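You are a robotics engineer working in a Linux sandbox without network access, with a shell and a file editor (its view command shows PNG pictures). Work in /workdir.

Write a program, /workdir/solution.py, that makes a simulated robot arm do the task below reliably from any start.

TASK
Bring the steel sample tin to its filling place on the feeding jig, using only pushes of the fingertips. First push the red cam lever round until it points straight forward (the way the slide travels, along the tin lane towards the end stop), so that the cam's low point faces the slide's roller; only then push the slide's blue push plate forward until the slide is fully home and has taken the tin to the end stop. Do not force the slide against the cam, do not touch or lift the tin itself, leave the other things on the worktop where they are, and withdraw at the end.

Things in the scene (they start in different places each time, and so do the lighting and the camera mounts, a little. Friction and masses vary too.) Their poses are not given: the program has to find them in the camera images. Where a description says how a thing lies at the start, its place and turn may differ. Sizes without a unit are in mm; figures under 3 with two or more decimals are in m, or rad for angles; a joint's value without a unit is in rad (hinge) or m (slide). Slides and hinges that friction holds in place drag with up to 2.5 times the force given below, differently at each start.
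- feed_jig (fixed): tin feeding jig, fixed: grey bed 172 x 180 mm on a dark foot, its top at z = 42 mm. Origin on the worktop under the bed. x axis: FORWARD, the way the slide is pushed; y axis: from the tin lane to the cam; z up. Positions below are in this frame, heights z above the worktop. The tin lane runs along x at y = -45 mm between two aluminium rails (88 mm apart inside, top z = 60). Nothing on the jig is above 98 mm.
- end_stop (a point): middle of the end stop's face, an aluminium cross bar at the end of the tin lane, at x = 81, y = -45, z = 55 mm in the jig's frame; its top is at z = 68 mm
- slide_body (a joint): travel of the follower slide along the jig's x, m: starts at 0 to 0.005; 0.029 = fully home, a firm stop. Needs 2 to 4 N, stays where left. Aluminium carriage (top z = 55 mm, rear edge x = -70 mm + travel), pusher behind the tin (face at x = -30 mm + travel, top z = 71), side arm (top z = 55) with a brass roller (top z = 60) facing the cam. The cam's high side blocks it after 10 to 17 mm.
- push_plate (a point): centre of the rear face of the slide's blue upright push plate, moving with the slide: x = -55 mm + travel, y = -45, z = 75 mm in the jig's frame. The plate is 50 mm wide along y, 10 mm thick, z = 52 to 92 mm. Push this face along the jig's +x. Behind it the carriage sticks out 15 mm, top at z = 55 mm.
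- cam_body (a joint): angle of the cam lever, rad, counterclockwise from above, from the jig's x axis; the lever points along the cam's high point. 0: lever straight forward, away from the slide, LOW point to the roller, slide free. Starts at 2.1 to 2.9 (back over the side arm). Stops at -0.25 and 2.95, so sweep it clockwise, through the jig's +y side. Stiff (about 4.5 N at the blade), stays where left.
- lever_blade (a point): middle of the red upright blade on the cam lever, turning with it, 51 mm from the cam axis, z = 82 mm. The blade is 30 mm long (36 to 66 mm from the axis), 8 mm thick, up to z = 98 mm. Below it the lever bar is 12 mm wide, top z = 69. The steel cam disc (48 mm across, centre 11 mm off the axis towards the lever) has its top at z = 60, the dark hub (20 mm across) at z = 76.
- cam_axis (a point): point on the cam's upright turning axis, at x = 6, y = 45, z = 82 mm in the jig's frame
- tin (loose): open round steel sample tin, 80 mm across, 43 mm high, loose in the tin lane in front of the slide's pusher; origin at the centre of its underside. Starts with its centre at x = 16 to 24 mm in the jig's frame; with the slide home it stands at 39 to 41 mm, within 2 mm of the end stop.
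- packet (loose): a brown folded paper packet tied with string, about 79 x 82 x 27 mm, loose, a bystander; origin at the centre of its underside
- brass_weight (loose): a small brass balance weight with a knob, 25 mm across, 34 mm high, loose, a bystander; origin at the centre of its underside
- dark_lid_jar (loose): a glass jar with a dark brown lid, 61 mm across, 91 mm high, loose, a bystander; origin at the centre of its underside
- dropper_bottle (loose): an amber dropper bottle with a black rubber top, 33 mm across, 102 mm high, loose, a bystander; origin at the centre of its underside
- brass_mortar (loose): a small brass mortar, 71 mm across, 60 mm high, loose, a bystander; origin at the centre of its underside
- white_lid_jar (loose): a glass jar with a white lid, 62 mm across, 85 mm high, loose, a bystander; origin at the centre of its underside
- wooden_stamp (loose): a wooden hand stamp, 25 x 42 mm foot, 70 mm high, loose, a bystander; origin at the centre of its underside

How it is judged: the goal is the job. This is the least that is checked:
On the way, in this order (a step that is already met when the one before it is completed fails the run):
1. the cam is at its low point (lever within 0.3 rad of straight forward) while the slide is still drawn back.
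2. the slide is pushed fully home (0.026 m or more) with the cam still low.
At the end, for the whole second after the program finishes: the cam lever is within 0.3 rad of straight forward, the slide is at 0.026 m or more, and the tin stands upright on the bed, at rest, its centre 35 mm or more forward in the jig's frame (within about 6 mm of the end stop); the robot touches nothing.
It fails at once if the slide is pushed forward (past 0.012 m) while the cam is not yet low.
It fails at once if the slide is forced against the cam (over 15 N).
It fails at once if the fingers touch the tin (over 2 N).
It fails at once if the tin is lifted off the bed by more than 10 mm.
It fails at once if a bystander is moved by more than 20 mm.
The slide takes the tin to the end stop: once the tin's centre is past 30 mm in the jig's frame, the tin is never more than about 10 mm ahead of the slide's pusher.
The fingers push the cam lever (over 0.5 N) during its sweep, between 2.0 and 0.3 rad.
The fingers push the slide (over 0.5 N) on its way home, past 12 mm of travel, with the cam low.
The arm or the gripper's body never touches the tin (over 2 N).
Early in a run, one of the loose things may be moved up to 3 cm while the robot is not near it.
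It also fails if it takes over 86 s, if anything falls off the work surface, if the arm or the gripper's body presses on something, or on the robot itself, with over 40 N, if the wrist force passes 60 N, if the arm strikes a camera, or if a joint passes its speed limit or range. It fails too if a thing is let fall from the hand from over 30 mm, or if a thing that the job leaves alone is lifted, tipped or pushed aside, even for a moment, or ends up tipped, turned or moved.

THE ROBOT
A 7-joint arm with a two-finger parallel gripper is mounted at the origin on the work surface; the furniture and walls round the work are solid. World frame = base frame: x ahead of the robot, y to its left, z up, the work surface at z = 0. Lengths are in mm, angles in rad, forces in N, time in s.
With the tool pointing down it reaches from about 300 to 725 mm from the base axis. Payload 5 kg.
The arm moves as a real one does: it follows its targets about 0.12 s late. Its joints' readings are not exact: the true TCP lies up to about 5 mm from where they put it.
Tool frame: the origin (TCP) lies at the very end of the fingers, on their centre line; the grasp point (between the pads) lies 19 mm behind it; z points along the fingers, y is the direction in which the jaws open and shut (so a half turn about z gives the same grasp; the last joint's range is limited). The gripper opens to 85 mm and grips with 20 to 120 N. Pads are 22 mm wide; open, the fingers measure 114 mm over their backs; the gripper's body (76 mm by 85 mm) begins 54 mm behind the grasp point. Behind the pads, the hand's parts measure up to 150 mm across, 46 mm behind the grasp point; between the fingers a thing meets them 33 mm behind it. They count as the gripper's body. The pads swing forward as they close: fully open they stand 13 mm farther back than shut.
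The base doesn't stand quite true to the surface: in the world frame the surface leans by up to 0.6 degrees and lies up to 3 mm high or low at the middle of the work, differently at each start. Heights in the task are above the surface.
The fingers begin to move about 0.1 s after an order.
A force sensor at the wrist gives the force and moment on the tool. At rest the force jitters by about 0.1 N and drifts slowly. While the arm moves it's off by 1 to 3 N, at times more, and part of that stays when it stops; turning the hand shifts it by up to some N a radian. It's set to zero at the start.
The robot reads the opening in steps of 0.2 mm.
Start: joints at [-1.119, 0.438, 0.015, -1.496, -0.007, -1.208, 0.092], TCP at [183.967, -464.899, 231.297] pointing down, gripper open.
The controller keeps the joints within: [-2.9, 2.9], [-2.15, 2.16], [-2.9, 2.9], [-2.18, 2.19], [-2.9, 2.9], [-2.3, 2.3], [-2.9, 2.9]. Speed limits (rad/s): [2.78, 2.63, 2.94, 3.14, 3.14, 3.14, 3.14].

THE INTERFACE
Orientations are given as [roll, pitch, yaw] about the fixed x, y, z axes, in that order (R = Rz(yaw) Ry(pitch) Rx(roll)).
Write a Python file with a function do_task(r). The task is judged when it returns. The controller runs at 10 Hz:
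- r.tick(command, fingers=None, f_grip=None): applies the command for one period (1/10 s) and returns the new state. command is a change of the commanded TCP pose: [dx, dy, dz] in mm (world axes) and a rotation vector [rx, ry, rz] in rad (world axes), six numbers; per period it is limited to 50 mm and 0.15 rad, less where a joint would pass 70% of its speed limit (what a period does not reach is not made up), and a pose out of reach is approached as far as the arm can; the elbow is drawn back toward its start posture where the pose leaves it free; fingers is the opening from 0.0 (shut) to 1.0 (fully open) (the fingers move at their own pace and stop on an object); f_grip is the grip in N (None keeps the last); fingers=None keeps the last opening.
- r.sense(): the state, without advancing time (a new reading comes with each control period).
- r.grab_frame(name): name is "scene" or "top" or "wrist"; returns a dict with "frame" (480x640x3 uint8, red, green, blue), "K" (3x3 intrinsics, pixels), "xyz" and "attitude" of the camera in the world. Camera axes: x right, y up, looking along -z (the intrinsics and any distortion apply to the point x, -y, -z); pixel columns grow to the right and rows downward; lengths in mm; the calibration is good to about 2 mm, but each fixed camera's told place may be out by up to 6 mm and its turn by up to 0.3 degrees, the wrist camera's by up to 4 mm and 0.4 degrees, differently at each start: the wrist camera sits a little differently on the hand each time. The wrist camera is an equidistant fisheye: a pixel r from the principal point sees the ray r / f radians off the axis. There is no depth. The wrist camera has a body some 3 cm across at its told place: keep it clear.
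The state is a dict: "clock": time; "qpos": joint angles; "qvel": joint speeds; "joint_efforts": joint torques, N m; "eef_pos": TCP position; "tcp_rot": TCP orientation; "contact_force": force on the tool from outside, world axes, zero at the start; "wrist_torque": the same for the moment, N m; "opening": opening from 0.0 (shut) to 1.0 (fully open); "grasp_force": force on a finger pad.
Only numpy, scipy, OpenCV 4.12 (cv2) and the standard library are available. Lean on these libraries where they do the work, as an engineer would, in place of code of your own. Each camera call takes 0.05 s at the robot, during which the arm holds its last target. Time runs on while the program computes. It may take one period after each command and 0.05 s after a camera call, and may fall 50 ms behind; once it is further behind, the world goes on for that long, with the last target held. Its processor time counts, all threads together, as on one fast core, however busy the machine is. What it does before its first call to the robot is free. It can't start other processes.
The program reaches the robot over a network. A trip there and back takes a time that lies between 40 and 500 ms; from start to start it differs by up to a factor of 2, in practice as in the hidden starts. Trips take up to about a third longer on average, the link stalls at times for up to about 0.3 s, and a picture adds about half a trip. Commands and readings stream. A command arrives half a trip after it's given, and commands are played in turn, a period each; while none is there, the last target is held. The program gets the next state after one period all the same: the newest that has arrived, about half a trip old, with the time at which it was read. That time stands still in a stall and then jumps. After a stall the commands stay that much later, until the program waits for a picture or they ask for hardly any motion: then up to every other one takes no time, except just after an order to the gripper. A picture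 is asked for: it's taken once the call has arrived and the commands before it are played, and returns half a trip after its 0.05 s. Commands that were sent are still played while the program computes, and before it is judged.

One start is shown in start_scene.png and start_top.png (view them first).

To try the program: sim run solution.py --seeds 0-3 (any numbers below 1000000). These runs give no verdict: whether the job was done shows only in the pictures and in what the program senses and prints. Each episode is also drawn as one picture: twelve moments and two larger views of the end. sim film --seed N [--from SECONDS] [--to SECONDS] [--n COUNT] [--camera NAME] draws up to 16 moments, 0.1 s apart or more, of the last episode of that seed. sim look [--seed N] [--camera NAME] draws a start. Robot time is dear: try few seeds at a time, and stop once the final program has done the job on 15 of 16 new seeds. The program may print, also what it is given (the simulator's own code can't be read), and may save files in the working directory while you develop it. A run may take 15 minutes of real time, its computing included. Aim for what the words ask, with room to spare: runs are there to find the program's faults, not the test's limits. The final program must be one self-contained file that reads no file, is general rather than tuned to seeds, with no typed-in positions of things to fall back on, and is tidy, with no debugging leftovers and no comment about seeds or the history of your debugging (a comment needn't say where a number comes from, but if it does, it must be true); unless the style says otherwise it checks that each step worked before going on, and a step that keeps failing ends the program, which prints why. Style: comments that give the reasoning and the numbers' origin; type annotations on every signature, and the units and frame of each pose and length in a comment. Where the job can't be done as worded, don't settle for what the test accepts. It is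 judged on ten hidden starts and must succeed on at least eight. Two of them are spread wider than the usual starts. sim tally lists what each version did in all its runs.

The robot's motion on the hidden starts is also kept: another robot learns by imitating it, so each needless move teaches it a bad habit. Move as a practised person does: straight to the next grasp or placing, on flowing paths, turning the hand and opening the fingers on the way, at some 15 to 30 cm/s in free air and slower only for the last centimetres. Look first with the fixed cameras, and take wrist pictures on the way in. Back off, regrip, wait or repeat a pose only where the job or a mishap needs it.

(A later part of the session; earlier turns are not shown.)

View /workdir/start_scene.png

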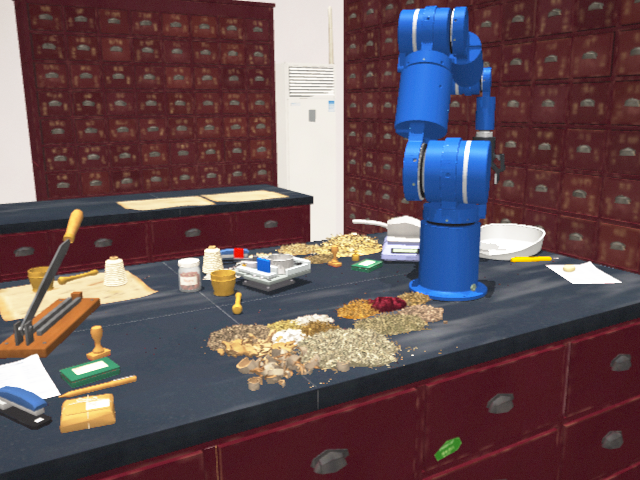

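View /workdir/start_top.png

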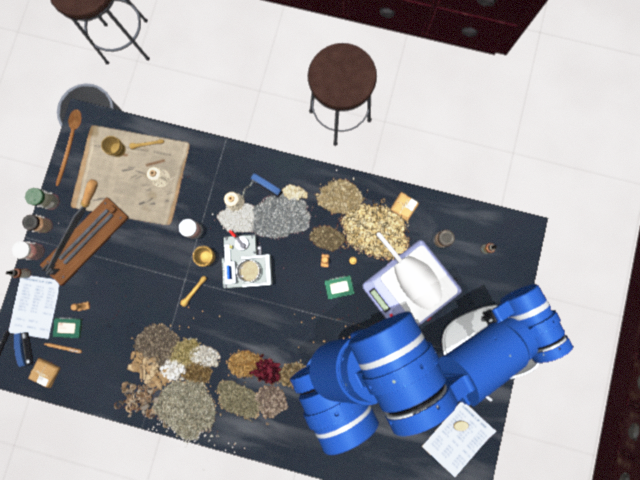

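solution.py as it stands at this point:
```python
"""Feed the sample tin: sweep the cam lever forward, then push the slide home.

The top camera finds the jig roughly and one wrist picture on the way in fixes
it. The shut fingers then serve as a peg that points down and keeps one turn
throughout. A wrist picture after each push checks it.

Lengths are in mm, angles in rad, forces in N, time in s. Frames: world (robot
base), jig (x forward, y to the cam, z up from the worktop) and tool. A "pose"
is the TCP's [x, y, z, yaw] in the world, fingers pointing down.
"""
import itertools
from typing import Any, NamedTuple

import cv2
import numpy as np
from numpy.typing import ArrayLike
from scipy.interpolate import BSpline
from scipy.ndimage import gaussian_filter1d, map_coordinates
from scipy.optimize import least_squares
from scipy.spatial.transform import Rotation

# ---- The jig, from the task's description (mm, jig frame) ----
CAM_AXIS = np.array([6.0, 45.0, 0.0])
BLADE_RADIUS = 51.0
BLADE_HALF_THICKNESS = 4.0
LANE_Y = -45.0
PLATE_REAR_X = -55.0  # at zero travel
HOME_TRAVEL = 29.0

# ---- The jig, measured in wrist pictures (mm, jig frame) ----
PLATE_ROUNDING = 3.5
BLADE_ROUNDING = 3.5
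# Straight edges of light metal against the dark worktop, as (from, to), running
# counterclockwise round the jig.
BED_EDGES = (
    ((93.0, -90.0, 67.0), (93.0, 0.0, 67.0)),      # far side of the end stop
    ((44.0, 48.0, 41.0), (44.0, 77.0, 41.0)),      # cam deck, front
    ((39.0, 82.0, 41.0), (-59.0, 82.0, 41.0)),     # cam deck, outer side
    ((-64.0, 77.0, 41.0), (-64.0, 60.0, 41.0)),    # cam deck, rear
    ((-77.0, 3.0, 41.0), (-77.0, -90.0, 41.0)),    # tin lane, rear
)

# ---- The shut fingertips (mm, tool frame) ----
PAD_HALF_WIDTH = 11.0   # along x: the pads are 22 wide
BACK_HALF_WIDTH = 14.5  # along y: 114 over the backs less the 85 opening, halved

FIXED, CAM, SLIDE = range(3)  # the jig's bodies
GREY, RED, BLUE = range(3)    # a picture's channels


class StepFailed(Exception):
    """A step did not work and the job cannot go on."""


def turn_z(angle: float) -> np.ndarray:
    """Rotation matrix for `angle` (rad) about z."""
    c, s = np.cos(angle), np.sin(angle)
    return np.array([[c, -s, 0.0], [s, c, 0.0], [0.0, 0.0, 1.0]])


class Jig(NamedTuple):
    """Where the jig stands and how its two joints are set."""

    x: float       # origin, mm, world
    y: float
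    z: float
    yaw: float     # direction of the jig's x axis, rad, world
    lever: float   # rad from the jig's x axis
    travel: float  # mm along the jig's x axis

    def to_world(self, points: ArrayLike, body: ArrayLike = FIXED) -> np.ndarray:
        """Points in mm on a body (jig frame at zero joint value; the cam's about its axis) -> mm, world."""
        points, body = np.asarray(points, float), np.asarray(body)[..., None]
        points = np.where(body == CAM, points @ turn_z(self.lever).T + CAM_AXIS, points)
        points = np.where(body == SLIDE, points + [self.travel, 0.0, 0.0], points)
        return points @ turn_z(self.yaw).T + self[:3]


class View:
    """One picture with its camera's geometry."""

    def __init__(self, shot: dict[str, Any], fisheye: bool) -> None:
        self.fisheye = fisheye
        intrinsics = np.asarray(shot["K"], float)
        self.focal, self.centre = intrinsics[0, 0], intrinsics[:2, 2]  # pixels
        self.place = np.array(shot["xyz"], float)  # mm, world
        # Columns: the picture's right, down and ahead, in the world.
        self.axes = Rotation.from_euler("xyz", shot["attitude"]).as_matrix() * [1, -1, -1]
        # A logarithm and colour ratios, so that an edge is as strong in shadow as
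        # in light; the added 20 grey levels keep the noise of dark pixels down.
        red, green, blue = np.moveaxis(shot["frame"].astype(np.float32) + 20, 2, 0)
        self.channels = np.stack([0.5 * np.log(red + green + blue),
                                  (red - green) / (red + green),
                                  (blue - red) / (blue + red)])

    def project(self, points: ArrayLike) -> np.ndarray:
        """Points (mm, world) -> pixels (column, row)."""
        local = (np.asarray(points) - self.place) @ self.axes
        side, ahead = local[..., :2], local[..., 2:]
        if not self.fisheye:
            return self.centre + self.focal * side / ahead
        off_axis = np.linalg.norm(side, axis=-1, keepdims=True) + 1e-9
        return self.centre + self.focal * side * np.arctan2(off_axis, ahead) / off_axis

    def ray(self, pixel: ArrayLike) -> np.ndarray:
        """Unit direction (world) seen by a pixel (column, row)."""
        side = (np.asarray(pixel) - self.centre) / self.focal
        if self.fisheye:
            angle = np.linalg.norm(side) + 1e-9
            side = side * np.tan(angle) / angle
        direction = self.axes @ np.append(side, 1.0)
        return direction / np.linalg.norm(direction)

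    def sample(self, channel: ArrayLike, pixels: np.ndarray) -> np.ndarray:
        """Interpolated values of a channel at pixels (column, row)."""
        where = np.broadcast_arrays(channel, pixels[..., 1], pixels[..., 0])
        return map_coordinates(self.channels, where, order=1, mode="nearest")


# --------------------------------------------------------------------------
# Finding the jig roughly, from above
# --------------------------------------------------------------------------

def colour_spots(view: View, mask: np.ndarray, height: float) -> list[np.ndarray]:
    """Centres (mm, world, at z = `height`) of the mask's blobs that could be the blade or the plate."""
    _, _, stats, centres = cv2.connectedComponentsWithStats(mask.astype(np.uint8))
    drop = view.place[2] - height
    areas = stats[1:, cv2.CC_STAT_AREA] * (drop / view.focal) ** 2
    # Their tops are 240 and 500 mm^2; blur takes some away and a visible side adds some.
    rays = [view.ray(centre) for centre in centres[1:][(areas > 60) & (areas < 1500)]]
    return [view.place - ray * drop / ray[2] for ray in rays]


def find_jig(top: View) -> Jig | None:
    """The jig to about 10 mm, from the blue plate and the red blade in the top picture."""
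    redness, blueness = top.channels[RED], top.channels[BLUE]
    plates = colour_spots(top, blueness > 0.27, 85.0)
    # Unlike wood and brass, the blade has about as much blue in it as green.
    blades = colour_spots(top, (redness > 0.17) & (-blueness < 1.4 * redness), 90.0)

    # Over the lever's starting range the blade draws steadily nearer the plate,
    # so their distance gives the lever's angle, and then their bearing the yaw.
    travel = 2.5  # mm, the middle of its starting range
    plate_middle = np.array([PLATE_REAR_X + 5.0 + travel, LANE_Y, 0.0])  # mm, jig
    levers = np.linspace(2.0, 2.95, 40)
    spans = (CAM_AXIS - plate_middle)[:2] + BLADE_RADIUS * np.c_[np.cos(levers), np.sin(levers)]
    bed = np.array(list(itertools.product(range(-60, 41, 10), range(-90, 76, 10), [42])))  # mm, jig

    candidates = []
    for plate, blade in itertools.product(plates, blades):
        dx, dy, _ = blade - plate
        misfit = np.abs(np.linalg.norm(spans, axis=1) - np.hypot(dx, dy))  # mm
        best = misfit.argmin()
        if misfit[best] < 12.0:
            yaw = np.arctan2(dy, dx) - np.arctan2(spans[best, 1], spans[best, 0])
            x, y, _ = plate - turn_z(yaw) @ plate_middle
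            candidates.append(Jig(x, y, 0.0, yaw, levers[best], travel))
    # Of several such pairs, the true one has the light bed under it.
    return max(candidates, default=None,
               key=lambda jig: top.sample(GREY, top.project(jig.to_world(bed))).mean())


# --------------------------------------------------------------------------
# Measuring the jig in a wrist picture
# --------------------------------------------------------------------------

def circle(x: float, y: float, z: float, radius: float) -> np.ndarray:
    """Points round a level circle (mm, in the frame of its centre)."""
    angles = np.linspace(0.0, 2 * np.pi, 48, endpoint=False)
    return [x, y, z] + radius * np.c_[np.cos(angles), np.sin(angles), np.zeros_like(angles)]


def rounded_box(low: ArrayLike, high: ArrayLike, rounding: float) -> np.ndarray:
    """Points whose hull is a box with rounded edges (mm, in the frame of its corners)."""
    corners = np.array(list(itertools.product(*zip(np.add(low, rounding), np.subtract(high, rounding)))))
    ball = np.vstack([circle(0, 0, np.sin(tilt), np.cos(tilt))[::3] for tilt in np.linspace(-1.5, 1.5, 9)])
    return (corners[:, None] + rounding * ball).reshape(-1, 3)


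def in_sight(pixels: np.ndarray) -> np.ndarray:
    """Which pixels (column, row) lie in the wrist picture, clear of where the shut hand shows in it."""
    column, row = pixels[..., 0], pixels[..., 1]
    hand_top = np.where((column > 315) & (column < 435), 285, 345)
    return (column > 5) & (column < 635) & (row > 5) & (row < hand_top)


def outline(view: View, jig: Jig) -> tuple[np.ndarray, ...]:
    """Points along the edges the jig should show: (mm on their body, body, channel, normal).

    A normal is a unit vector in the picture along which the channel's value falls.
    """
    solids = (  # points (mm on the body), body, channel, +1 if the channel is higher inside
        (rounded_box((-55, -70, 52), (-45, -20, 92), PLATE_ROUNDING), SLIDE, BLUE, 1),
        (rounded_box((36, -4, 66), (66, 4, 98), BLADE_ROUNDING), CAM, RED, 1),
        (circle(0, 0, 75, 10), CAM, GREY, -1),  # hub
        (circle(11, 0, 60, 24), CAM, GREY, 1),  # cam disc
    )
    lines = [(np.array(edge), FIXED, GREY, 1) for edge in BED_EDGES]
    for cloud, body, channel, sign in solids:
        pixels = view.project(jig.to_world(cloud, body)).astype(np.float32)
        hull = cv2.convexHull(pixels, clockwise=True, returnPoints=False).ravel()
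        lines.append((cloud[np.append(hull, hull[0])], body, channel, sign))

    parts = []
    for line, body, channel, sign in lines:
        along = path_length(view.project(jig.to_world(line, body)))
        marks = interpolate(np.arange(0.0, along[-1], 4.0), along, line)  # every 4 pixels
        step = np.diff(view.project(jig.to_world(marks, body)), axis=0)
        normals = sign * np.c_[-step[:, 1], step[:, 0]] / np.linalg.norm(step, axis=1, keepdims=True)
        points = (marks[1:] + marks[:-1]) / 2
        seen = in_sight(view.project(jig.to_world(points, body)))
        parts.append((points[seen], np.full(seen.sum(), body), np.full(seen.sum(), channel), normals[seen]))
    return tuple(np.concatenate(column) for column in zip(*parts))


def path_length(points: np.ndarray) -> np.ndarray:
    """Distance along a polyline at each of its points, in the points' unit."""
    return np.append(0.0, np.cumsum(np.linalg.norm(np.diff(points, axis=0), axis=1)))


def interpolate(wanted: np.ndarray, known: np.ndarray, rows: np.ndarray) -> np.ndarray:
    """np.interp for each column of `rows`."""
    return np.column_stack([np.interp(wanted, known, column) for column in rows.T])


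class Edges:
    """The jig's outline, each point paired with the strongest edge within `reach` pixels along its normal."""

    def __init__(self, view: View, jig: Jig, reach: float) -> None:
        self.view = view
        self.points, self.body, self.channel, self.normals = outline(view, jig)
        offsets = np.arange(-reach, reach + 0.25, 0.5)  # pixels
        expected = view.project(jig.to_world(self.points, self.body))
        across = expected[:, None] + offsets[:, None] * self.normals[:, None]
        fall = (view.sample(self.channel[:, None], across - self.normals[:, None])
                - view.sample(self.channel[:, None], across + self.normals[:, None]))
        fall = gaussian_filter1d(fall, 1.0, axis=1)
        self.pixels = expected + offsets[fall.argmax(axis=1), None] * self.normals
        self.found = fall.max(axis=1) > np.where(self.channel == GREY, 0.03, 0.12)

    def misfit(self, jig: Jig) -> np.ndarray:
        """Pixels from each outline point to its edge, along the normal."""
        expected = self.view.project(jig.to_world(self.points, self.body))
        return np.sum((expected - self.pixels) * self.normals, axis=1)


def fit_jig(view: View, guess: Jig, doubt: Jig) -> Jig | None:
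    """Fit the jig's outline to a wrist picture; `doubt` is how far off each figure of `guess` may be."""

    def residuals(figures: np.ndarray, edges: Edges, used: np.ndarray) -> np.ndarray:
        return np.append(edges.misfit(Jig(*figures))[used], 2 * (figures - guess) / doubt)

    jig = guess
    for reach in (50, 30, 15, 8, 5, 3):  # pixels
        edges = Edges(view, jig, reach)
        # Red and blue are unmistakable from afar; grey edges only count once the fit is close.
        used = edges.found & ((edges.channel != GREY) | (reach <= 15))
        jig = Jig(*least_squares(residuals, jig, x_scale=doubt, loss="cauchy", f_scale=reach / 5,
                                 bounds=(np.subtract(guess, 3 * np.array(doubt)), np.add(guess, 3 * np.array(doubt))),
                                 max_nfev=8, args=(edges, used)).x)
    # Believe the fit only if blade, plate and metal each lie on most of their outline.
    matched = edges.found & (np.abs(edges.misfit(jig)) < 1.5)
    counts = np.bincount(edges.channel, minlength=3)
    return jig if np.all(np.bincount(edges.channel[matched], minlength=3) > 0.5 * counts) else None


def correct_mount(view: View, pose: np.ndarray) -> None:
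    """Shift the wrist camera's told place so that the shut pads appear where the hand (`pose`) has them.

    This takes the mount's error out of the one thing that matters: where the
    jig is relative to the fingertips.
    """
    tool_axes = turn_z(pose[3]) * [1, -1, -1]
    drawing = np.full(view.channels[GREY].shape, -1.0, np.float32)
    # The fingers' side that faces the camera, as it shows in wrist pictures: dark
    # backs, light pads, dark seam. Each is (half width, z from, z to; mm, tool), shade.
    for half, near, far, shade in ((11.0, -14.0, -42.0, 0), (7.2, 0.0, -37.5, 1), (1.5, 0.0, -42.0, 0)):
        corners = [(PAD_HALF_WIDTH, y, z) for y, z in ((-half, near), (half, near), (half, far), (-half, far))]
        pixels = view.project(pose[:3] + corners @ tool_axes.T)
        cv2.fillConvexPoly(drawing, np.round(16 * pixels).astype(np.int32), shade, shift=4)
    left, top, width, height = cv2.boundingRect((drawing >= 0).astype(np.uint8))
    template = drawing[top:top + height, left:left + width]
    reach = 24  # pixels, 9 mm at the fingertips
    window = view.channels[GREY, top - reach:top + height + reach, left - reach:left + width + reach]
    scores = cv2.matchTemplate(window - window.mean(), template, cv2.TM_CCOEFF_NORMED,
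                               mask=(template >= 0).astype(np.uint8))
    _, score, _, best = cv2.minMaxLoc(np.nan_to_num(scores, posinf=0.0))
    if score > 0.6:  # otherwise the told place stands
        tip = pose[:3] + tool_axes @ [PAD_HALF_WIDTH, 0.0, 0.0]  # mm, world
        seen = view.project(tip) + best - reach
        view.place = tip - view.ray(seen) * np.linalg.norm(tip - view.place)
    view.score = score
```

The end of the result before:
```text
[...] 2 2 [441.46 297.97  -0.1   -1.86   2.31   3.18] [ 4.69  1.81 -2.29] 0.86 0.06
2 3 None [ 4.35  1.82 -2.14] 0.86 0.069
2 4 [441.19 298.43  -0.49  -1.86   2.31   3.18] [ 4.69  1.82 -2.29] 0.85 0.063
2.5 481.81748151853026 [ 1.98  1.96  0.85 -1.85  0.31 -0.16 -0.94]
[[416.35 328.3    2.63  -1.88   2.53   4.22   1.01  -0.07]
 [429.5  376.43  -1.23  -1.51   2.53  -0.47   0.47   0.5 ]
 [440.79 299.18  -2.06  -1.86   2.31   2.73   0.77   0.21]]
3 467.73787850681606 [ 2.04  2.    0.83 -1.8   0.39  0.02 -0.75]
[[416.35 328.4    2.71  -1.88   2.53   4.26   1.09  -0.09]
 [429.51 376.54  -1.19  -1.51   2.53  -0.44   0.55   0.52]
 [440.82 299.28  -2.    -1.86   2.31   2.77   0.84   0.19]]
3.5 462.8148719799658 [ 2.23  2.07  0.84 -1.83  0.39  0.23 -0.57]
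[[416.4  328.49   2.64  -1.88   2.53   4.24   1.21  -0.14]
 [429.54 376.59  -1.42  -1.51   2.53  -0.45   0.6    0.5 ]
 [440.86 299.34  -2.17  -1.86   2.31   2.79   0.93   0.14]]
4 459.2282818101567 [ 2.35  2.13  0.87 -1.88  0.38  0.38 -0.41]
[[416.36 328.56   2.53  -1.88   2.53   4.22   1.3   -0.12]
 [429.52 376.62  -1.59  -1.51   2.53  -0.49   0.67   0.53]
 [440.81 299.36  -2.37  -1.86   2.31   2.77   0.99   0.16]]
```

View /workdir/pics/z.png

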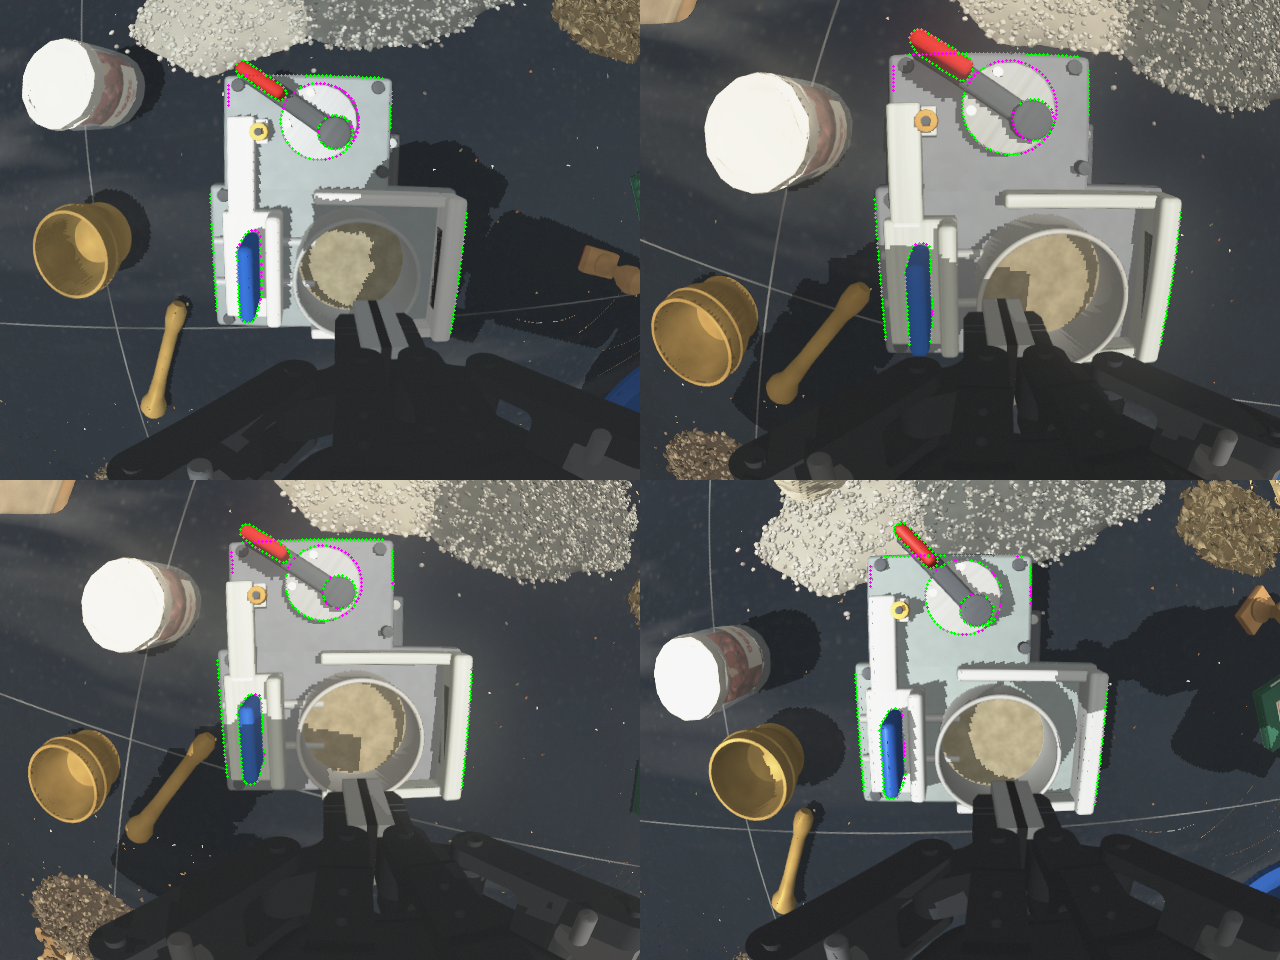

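```bash
cd /workdir; python3 - <<'E'
s=open('solution.py').read()
a=s.index('    ((93.0, -90');b=s.index(')\n\n# ---- The shut')
s=s[:a]+'''    ((95.0, -90.0, 67.0), (95.0, 0.0, 67.0)),    # far side of the end stop
    ((46.0, 48.0, 41.0), (46.0, 77.0, 41.0)),    # cam deck, front
    ((39.0, 83.0, 41.0), (-59.0, 83.0, 41.0)),   # cam deck, outer side
    ((-66.0, 77.0, 41.0), (-66.0, 60.0, 41.0)),  # cam deck, rear
    ((-77.0, 3.0, 41.0), (-77.0, -90.0, 41.0)),  # tin lane, rear
'''+s[b:]
s=s.replace("< 1.5)\n    counts","< 2.0)\n    counts")
s=s.replace('''FIXED, CAM, SLIDE =''','''# ---- The wrist camera's told mount, worked out from its told pose at the start ----
CAMERA_PLACE = np.array([71.0, -18.0, -143.6])  # mm, tool frame
CAMERA_AXES = Rotation.from_euler("zy", [np.pi / 2, -0.2828]).as_matrix()  # right, down, ahead; tool frame

FIXED, CAM, SLIDE =''')
s=s.replace("def correct_mount(view: View, pose: np.ndarray)","def correct_mount(view: View)").replace("the hand (`pose`) has them","the hand has them")
s=s.replace("    tool_axes = turn_z(pose[3]) * [1, -1, -1]\n","    tool_axes = view.axes @ CAMERA_AXES.T\n    tcp = view.place - tool_axes @ CAMERA_PLACE  # mm, world\n").replace("pose[:3] + ","tcp + ").replace("    view.score = score\n","")
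s+='''

# --------------------------------------------------------------------------
# Moving
# --------------------------------------------------------------------------

def curve(*poses: np.ndarray) -> np.ndarray:
    """A smooth run of poses from the first to the last, rounding the corners at those between."""
    degree = min(2, len(poses) - 1)
    knots = np.r_[[0.0] * degree, np.linspace(0.0, 1.0, len(poses) - degree + 1), [1.0] * degree]
    return BSpline(knots, np.array(poses), degree)(np.linspace(0.0, 1.0, 150))


def timed(path: np.ndarray, speeds: ArrayLike, end_speed: float) -> np.ndarray:
    """One pose per period along a path of poses, from rest to `end_speed`, within `speeds` (mm/s)."""
    along = path_length(path * [1, 1, 1, TURN_ARM])
    limit = np.broadcast_to(speeds, along.shape) ** 2
    limit[0], limit[-1] = 0.0, end_speed ** 2
    # The fastest speed at each point from which every other point's limit can still be met.
    speed = np.sqrt(np.min(limit + 2 * ACCELERATION * np.abs(along[:, None] - along), axis=1))
    clock = np.append(0.0, np.cumsum(2 * np.diff(along) / (speed[1:] + speed[:-1] + 1e-9)))
    periods = int(np.ceil(clock[-1] / PERIOD))
    return interpolate(np.linspace(0.0, clock[-1], periods + 1)[1:], clock, path)


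class Hand:
    """The robot, with the commanded pose (mm and rad, world) kept track of."""

    def __init__(self, robot: Any) -> None:
        self.robot = robot
        self.state = robot.sense()
        self.pose = np.append(self.state["eef_pos"], self.state["tcp_rot"][2])
        self.force_zero = np.zeros(3)  # N, world

    @property
    def force(self) -> np.ndarray:
        """Force on the fingers (N, world) since the hand last stood free."""
        return self.state["contact_force"] - self.force_zero

    def step(self, pose: np.ndarray) -> None:
        """Command a pose for one period, fingers shut."""
        dx, dy, dz, turn = pose - self.pose
        self.state = self.robot.tick([dx, dy, dz, 0.0, 0.0, turn], fingers=0.0)
        self.pose = pose

    def follow(self, path: np.ndarray, speeds: ArrayLike, force_limit: float = np.inf,
               end_speed: float = 0.0) -> bool:
        """Run along a path of poses (speeds in mm/s); False if a force over the limit (N) stopped it."""
        for pose in timed(path, speeds, end_speed):
            self.step(pose)
            if np.linalg.norm(self.force) > force_limit:
                return False
        return True

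    def pose_at(self, jig: Jig, x: float, y: float, z: float) -> np.ndarray:
        """The pose that puts the TCP at a point (mm, jig), the wrist camera on the cam's side."""
        yaw = (jig.yaw + np.pi / 2 + np.pi) % (2 * np.pi) - np.pi
        return np.append(jig.to_world([x, y, z]), yaw)

    def look(self, guess: Jig, doubt: Jig) -> Jig:
        """Measure the jig from where the hand stands, touching nothing."""
        for _ in range(ATTEMPTS):
            view = View(self.robot.grab_frame("wrist"), fisheye=True)
            correct_mount(view)
            jig = fit_jig(view, guess, doubt)
            if jig is not None:
                self.state = self.robot.sense()
                self.force_zero = np.array(self.state["contact_force"])
                return jig
        raise StepFailed("the jig's outline does not match the wrist picture")
'''
s=s.replace('''FIXED, CAM, SLIDE =''','''# ---- Motion ----
PERIOD = 0.1          # s
ACCELERATION = 500.0  # mm/s^2
TURN_ARM = 250.0      # mm of path that a radian of turn counts as: at most 1.1 rad/s
ATTEMPTS = 3

FIXED, CAM, SLIDE =''')
open('solution.py','w').write(s)
E
cat > logwrap.py <<'E'

import pickle as _pk
_do=do_task
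class _R:
    def __init__(s,r): s.r=r;s.L=[];s.F=[];s.c=np.array(r.sense()['eef_pos'])
    def sense(s): return s.r.sense()
    def tick(s,c,**k):
        st=s.r.tick(c,**k);s.c=s.c+c[:3];s.L.append((s.c,st));return st
    def grab_frame(s,n):
        f=s.r.grab_frame(n);s.F.append((n,len(s.L),f));return f
_J=[];_fit=fit_jig;_cm=correct_mount
def fit_jig(*a):
    j=_fit(*a);_J.append(None if j is None else tuple(j));print('fit',None if j is None else np.round(j,2).tolist());return j
def correct_mount(v):
    p=v.place.copy();_cm(v)
    if not _J: print('mount',((v.place-p)@v.axes@CAMERA_AXES.T).round(1))
def do_task(r):
    R=_R(r)
    try: _do(R)
    finally:
        k=int(abs(R.F[0][2]['xyz'][0])*1000);print('log',k,'t0',R.L[0][1]['clock'])
        _pk.dump((R.L,R.F,_J),open('data/r_%d.pkl'%k,'wb'))
E
cat > exp.py <<'E'

def do_task(r):
    h=Hand(r);jig=find_jig(View(r.grab_frame('top'),False))
    v=h.pose_at(jig,10,-30,185);m=(v+h.pose)/2;m[:2]*=470/np.linalg.norm(m[:2]);m[2]=h.pose[2]
    h.follow(curve(h.pose,m,v),280.)
    jig=h.look(jig,Jig(10,10,5,.1,.2,2));P=lambda *a:h.pose_at(jig,*a)
    rho=54;A=np.linspace(jig.lever+np.arcsin(24/rho),np.arcsin(15/rho),60)
    arc=np.array([P(6+rho*np.cos(a),45+rho*np.sin(a),78) for a in A])
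    path=np.vstack([curve(h.pose,arc[0]+[0,0,50,0],arc[0]+[0,0,25,0],arc[0]),arc])
    h.follow(path,np.interp(path[:,2]-jig.z,[80,130],[70,250]),25)
    h.follow(curve(h.pose,P(58,65,90),P(58,65,130),P(-30,-20,140)),250.)
    jig=h.look(jig._replace(lever=0),Jig(2,2,2,.02,.2,2))
    h.follow(curve(h.pose,P(-76,-45,130),P(-76,-45,100),P(-76,-45,72)),120.)
    h.follow(curve(h.pose,P(-46,-45,72)),15.,22)
    h.follow(curve(h.pose,P(-28,-45,72)),3.,22)
    h.follow(curve(h.pose,P(-50,-45,75),P(-50,-45,130),P(10,-35,185)),200.)
    h.look(jig._replace(travel=29),Jig(2,2,2,.02,.1,10))
E
cat solution.py exp.py logwrap.py > dev.py; sim run dev.py --seeds 0-1
cat > lg.py <<'E'
import sys,pickle
from solution import *
np.set_printoptions(suppress=True,precision=1,linewidth=150)
L,F,J=pickle.load(open(f'data/r_{sys.argv[1]}.pkl','rb'));st=int(sys.argv[2])
for i,(c,s) in enumerate(L):
    n=sum(f[1]<=i for f in F if f[0]=='wrist')
    if n==0 or i%st: continue
    j=Jig(*J[n-1]);R=turn_z(j.yaw)
    print(i,round(s['clock'],2),(c-j[:3])@R,(s['eef_pos']-j[:3])@R,(s['contact_force']-L[F[1][1]][1]['contact_force'])@R,round(s['opening'],3))
E
python3 lg.py 346024 2; python3 lg.py 358326 2
```

```text
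seed 0: ran (19.48 s)
  peaks (forces smoothed over 0.04 s; joint_speed as a share of its limit): {'wrist_N': 26.45, 'joint_speed': 0.22}
  printed:
    mount [ 3.6 -2.6  1.9]
    fit [415.83, 328.46, 2.85, -1.88, 2.52, 4.7]
    fit [416.18, 327.32, 1.66, -1.89, 0.07, 4.82]
    fit [415.93, 328.26, 2.22, -1.89, 0.07, 29.52]
    log 346024 t0 0.2833
seed 1: ran (19.64 s, 0.06 s of it while the program computed)
  peaks (forces smoothed over 0.04 s; joint_speed as a share of its limit): {'wrist_N': 26.16, 'joint_speed': 0.23}
  printed:
    mount [3.5 1.9 1.3]
    fit [429.87, 376.99, -1.73, -1.51, 2.52, -0.62]
    fit [430.19, 375.92, -1.87, -1.51, 0.07, -0.16]
    fit [430.13, 376.86, -1.86, -1.51, 0.07, 28.85]
    log 358326 t0 0.3833
seed 0 drawn, picture: /workdir/pics/film_13_0.png
seed 1 drawn, picture: /workdir/pics/film_13_1.png
2 run
38 4.34 [ 12.3 -18.6 177.6] [ 18.4 -24.9 182.8] [-0.1 -0.8 -0.7] 0.0
40 4.54 [ -3.7   0.8 163.9] [ 14.3 -19.5 181.4] [-1.  -0.6 -0.4] 0.0
42 4.74 [-28.8  31.3 140.7] [  1.1  -4.9 169.5] [ 0.8 -0.1  0.5] 0.0
44 4.93 [-47.3  53.8 111.1] [-22.8  18.4 149.8] [-2.2 -0.2  0.7] 0.0
46 5.14 [-47.3  53.8  85.6] [-44.5  45.2 118.8] [ 0.1 -1.6 -3. ] 0.0
48 5.34 [-45.8  60.4  78. ] [-46.6  55.   91.3] [-0.6 -0.1 -0.4] 0.0
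50 5.54 [-40.3  72.8  78. ] [-44.1  57.4  80.1] [-0.4 -0.2  0.3] 0.0
52 5.74 [-31.8  83.6  78. ] [-44.2  65.7  78.1] [ 0.4 -9.8  0.8] 0.0
54 5.94 [-20.9  91.8  78. ] [-36.8  78.2  78. ] [-2.6 -8.7 -0. ] -0.0
56 6.14 [-8.3 97.1 78. ] [-26.8  87.5  78. ] [-4.2 -9.  -0.2] -0.0
58 6.34 [ 5.2 99.  78. ] [-15.2  94.9  75.3] [-5.9 -3.8  5.5] -0.0
60 6.54 [18.8 97.5 78. ] [-1.8 96.9 74.5] [-7.8 -7.9 -0.2] -0.0
62 6.74 [31.5 92.6 78. ] [11.2 96.6 74.6] [-9.8 -4.3 -1.2] -0.0
64 6.94 [42.7 84.6 78. ] [24.5 93.8 75. ] [-10.1  -1.5  -0.7] -0.0
66 7.14 [51.4 74.2 78. ] [38.6 89.7 75.3] [-9.   0.5  0.5] -0.0
68 7.34 [57.1 62.3 78. ] [48.7 81.1 75.5] [-8.7  4.1 -1.8] -0.0
70 7.54 [57.9 60.8 80.1] [55.4 69.7 75.8] [-8.1  4.5 -2.2] -0.0
72 7.74 [58.  64.5 98.1] [58.1 64.2 77. ] [-2.6  4.1 -4.9] -0.0
74 7.95 [ 44.5  52.  124.1] [60.2 63.2 87.8] [-1.   1.1 -2.5] -0.0
76 8.14 [ 11.   19.6 133.9] [ 53.7  61.4 115.5] [ 1.5 -0.4  0.1] 0.0
78 8.34 [-15.2  -5.7 138.2] [ 23.9  33.6 131.5] [ 0.6 -0.9  1.2] 0.0
80 8.54 [-28.  -18.1 139.8] [ -6.4   5.2 140.4] [-0.9 -0.6 -0.8] 0.0
82 8.99 [-32.7 -21.8 140.7] [-29.8 -20.  141.4] [-0.3 -0.5  0.1] 0.0
84 9.19 [-46.8 -29.4 136.7] [-31.1 -20.2 141.9] [ 0.3 -0.1 -0.2] 0.0
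86 9.39 [-64.9 -39.1 128.9] [-41.6 -25.3 139.4] [ 0.4 -1.1  0.6] 0.0
88 9.59 [-76.  -45.  112.7] [-60.5 -36.9 131.4] [-1.   0.8  0.5] 0.0
90 9.79 [-76.  -45.   90.6] [-69.3 -43.2 123.4] [-1.1 -0.9  0.4] 0.0
92 9.99 [-76.  -45.   74.1] [-79.5 -46.1 105. ] [-2.4 -1.9 -0.8] 0.0
94 10.19 [-74.8 -45.   72. ] [-77.3 -47.6  82.1] [-1.6 -1.5 -0.3] 0.0
96 10.39 [-71.9 -45.   72. ] [-75.2 -44.7  72.5] [-0.8 -0.5 -0.8] 0.0
98 10.59 [-69. -45.  72.] [-72.5 -44.2  70.7] [-0.7 -0.3  0.1] 0.0
100 10.79 [-66.1 -45.   72. ] [-68.7 -44.9  69.2] [ 0.2 -1.1 -0.2] 0.0
102 10.99 [-63.2 -45.   72. ] [-67.2 -44.7  71.9] [-0.6 -0.7 -0.5] 0.0
104 11.19 [-60.3 -45.   72. ] [-64.4 -44.7  72.5] [-0.7 -1.1 -0.6] 0.0
106 11.39 [-57.4 -45.   72. ] [-61.9 -44.8  72.4] [-3.4 -0.9 -1.6] -0.0
108 11.59 [-54.5 -45.   72. ] [-59.  -44.8  72.5] [-3.7 -0.2 -2.9] -0.0
110 11.79 [-51.6 -45.   72. ] [-55.9 -44.8  72.5] [-3.3 -0.2 -3.1] -0.0
112 11.99 [-48.7 -45.   72. ] [-52.9 -44.9  72.5] [-3.7 -0.1 -3.4] -0.0
114 12.19 [-46. -45.  72.] [-50.  -44.9  72.5] [-3.4 -0.4 -3.2] -0.0
116 12.39 [-45.5 -45.   72. ] [-47.1 -44.9  72.5] [-3.8 -1.1 -3.2] -0.0
118 12.59 [-44.9 -45.   72. ] [-45.5 -44.8  72.7] [-3.6 -1.4 -2.9] -0.0
120 12.79 [-44.3 -45.   72. ] [-45.1 -44.8  72.6] [-3.8 -1.9  2.6] -0.0
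122 12.99 [-43.7 -45.   72. ] [-44.3 -44.7  72.3] [-3.3 -0.7  2.6] -0.0
124 13.2 [-43.1 -45.   72. ] [-43.7 -44.8  72.6] [-3.6 -0.2 -2.7] -0.0
126 13.39 [-42.5 -45.   72. ] [-43.2 -44.8  72.6] [-3.5 -0.4 -1. ] -0.0
128 13.59 [-41.9 -45.   72. ] [-42.6 -44.8  72.6] [-3.5 -0.6 -0.8] -0.0
130 13.79 [-41.3 -45.   72. ] [-42.  -44.8  72.6] [-3.2 -0.7 -0. ] -0.0
132 13.99 [-40.7 -45.   72. ] [-41.4 -44.8  72.6] [-3.4 -0.7  0.7] -0.0
134 14.19 [-40.1 -45.   72. ] [-40.8 -44.8  72.6] [-3.4 -0.6  0.6] -0.0
136 14.39 [-39.5 -45.   72. ] [-40.2 -44.8  72.5] [-3.5 -0.5  0.8] -0.0
138 14.59 [-38.9 -45.   72. ] [-39.6 -44.8  72.5] [-3.6 -0.4  0.8] -0.0
140 14.79 [-38.3 -45.   72. ] [-39.  -44.8  72.5] [-3.4 -0.4  1. ] -0.0
142 14.99 [-37.7 -45.   72. ] [-38.4 -44.8  72.5] [-3.5 -0.2  0.9] -0.0
144 15.19 [-37.1 -45.   72. ] [-37.9 -44.8  72.5] [-4.6 -0.4  0.9] -0.0
146 15.39 [-36.6 -45.   72. ] [-37.8 -44.8  72.6] [-6.8  0.3 -0.9] -0.0
148 15.58 [-36. -45.  72.] [-37.8 -44.8  72.6] [-9.1  0.7 -2.4] -0.0
150 15.79 [-35.4 -45.   72. ] [-37.8 -44.8  72.7] [-11.8   1.2  -4. ] -0.0
152 15.99 [-34.8 -45.   72. ] [-37.7 -44.8  72.7] [-13.9   1.3  -5.3] -0.0
154 16.19 [-34.2 -45.   72. ] [-37.7 -44.8  72.7] [-16.5   2.   -7. ] -0.0
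156 16.39 [-33.6 -45.   72. ] [-37.7 -44.8  72.8] [-18.5   2.1  -8.2] -0.0
158 16.59 [-33. -45.  72.] [-37.6 -44.8  72.8] [-20.9   2.5 -10. ] -0.0
160 16.79 [-40.8 -45.   75.3] [-37.6 -44.8  72.9] [-23.2   2.9 -11.6] -0.0
162 16.99 [-49.9 -45.   98.7] [-37.8 -44.9  73. ] [-13.9   5.  -12.7] -0.0
164 17.19 [-37.9 -43.  132.8] [-41.3 -44.   83. ] [-0.1 -0.1 -0.9] 0.0
166 17.39 [-14.5 -39.1 161.1] [-43.1 -43.5 110.2] [-1.3 -0.6 -1. ] 0.0
168 17.59 [  3.7 -36.  179.2] [-33.9 -42.8 146. ] [-1.9 -1.1 -0.7] 0.0
170 17.79 [ 10. -35. 185.] [-10.5 -39.2 171. ] [ 0.4 -0.3  0.5] 0.0
40 4.77 [  5.9 -35.8 185.4] [  8.  -37.8 187.3] [0. 0. 0.] 0.0
42 4.97 [ -2.6 -21.5 176.1] [  7.8 -37.6 187.7] [ 0.5 -0.5  0. ] 0.0
44 5.17 [-19.7   7.4 156.7] [  4.9 -31.2 185.7] [ 1.  -0.7  0.7] 0.0
46 5.38 [-40.7  42.6 129.8] [ -7.  -14.6 172.9] [ 0.7 -1.1 -1.4] 0.0
48 5.58 [-47.3  53.8  98.5] [-23.8  17.9 151.3] [-0.3  1.6  0. ] 0.0
50 5.77 [-47.3  53.8  79.2] [-38.6  50.2 122.3] [-1.5  1.4 -0.1] 0.0
52 5.97 [-43.8  65.8  78. ] [-48.4  52.5  91.6] [-0.3 -1.4 -0.8] 0.0
54 6.17 [-36.9  77.7  78. ] [-44.   55.5  81.1] [ 1.2 -0.1 -0.3] 0.0
56 6.38 [-27.3  87.5  78. ] [-46.7  67.1  78.5] [-0.7 -9.3  1.6] 0.0
58 6.58 [-15.4  94.6  78. ] [-38.7  78.9  77.9] [-2.3 -9.   0.8] -0.0
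60 6.78 [-2.2 98.4 78. ] [-28.9  88.2  77.9] [-3.9 -7.7 -0.4] -0.0
62 6.97 [11.5 98.7 78. ] [-16.5  94.7  77.8] [-5.4 -6.8  0.6] -0.0
64 7.17 [24.9 95.6 78. ] [-3.2 98.1 75. ] [-8.7 -0.9  6.3] -0.0
66 7.38 [37.1 89.1 78. ] [11.  96.6 73.9] [-8.6 -3.8  0.7] -0.0
68 7.58 [47.2 79.9 78. ] [24. 93. 74.] [-8.6 -1.  -0.7] -0.0
70 7.78 [54.7 68.3 78. ] [36.  86.6 74.3] [-7.6  1.4  0.1] -0.0
72 7.97 [57.9 60.  78. ] [47.  78.8 74.7] [-8.6  4.2 -0.5] -0.0
74 8.16 [57.9 62.7 86.7] [56.4 69.3 75. ] [-5.9  5.4 -1.4] -0.0
76 8.38 [ 57.1  64.2 113.9] [59.5 63.2 76.6] [-1.5  4.2 -3.3] -0.0
78 8.57 [ 27.9  35.9 130. ] [60.2 62.5 87.1] [-0.4  1.1 -1.8] -0.0
80 8.78 [ -3.7   5.4 136.5] [ 52.6  59.9 117.7] [ 2.2  0.8 -0.2] 0.0
82 8.97 [-23.4 -13.6 139.2] [ 16.1  32.3 136.4] [ 1.1 -1.2 -0.1] 0.0
84 9.17 [-30. -20. 140.] [-12.9   3.3 140.9] [-0.4 -0.6  0. ] 0.0
86 9.83 [-39.6 -25.  138.1] [-30.3 -19.7 140.7] [0.  0.  0.2] 0.0
88 10.03 [-59.4 -35.9 131.4] [-31.4 -20.8 140.7] [0.5 0.3 0. ] 0.0
90 10.23 [-75.7 -44.8 117.5] [-42.8 -28.8 140.2] [0.8 0.2 2.1] 0.0
92 10.43 [-76.  -45.   93.5] [-62.7 -41.5 129.9] [ 0.6 -0.6  1.5] 0.0
94 10.63 [-76.  -45.   74.5] [-78.7 -46.1 112.1] [-0.3  0.1 -0.8] 0.0
96 10.82 [-74.8 -45.   72. ] [-76.4 -44.2  90.3] [-1.  -1.4 -0.2] 0.0
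98 11.03 [-71.9 -45.   72. ] [-74.7 -44.9  73. ] [ 0.3 -0.5  0.2] 0.0
100 11.23 [-69. -45.  72.] [-73.  -44.5  71.2] [-0.3 -0.2  0.3] 0.0
102 11.43 [-66.1 -45.   72. ] [-69.5 -45.6  69.3] [ 0.3 -0.5 -0.5] 0.0
104 11.62 [-63.2 -45.   72. ] [-68.3 -45.7  71.1] [-2.9 -0.5 -2.6] -0.0
106 11.83 [-60.3 -45.   72. ] [-66.4 -45.8  72.5] [-4.3  1.  -3. ] -0.0
108 12.03 [-57.4 -45.   72. ] [-63.4 -45.9  72.5] [-4.3  2.8 -2.9] -0.0
110 12.23 [-54.5 -45.   72. ] [-59.8 -45.8  72.5] [-4.9 -1.2 -1. ] -0.0
112 12.43 [-51.6 -45.   72. ] [-56.5 -45.8  72.4] [-4.1 -3.5  0.3] -0.0
114 12.62 [-48.7 -45.   72. ] [-53.8 -45.8  72.4] [-4.6 -3.5  0.2] -0.0
116 12.82 [-46. -45.  72.] [-50.9 -45.8  72.4] [-4.6 -3.6  0.1] -0.0
118 13.03 [-45.5 -45.   72. ] [-47.8 -45.8  72.4] [-4.5 -3.6  0.2] -0.0
120 13.23 [-44.9 -45.   72. ] [-45.6 -45.8  72.5] [-4.3 -3.4 -1.6] -0.0
122 13.43 [-44.3 -45.   72. ] [-45.  -45.7  72.4] [-4.5 -3.9 -0. ] -0.0
124 13.63 [-43.7 -45.   72. ] [-44.2 -45.5  72.4] [-4.2 -3.9 -0.3] -0.0
126 13.83 [-43.1 -45.   72. ] [-43.5 -45.4  72.4] [-4.2 -3.5 -0.3] -0.0
128 14.03 [-42.5 -45.   72. ] [-42.8 -45.3  72.4] [-4.5 -3.8 -0.2] -0.0
130 14.22 [-41.9 -45.   72. ] [-42.1 -45.2  72.4] [-4.4 -3.9  0.2] -0.0
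132 14.43 [-41.3 -45.   72. ] [-41.4 -45.1  72.4] [-4.5 -3.9 -0.3] -0.0
134 14.63 [-40.7 -45.   72. ] [-40.8 -45.1  72.4] [-4.3 -3.7 -0.2] -0.0
136 14.83 [-40.1 -45.   72. ] [-40.1 -45.   72.4] [-4.4 -3.8 -0. ] -0.0
138 15.02 [-39.5 -45.   72. ] [-39.6 -45.   72.4] [-4.  -4.   0.1] -0.0
140 15.23 [-38.9 -45.   72. ] [-39.4 -45.   72.5] [-6.9 -4.3 -0.3] -0.0
142 15.43 [-38.3 -45.   72. ] [-39.4 -45.   72.5] [-8.9 -4.1 -0.9] -0.0
144 15.63 [-37.7 -45.   72. ] [-39.3 -45.   72.5] [-11.3  -4.3  -1.9] -0.0
146 15.82 [-37.1 -45.   72. ] [-39.3 -45.   72.5] [-13.6  -4.2  -2.6] -0.0
148 16.03 [-36.6 -45.   72. ] [-39.3 -45.   72.6] [-15.6  -4.4  -3.3] -0.0
150 16.23 [-36. -45.  72.] [-39.2 -45.   72.6] [-17.8  -3.9  -4. ] -0.0
152 16.43 [-35.4 -45.   72. ] [-39.2 -45.   72.6] [-19.9  -3.6  -4.6] -0.0
154 16.63 [-34.8 -45.   72. ] [-39.2 -45.   72.7] [-21.9  -3.2  -5.7] -0.0
156 16.82 [-42.3 -45.   75.8] [-39.2 -45.   72.7] [-23.8  -3.   -6.4] -0.0
158 17.03 [-50.  -45.   99.5] [-39.1 -45.   72.7] [-24.7  -2.5  -7.5] -0.0
160 17.23 [-37.5 -42.9 133.3] [-39.8 -44.9  78.1] [ 0.  -0.  -1.8] -0.0
162 17.43 [-14.2 -39.  161.3] [-42.  -42.5 104.8] [ 0.4 -0.9 -1.4] 0.0
164 17.62 [  3.8 -36.  179.2] [-31.  -40.9 139.9] [-0.2 -0.7  0.6] 0.0
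166 17.83 [ 10. -35. 185.] [-11.8 -36.4 169.7] [-0.6 -0.1  0.3] 0.0
```

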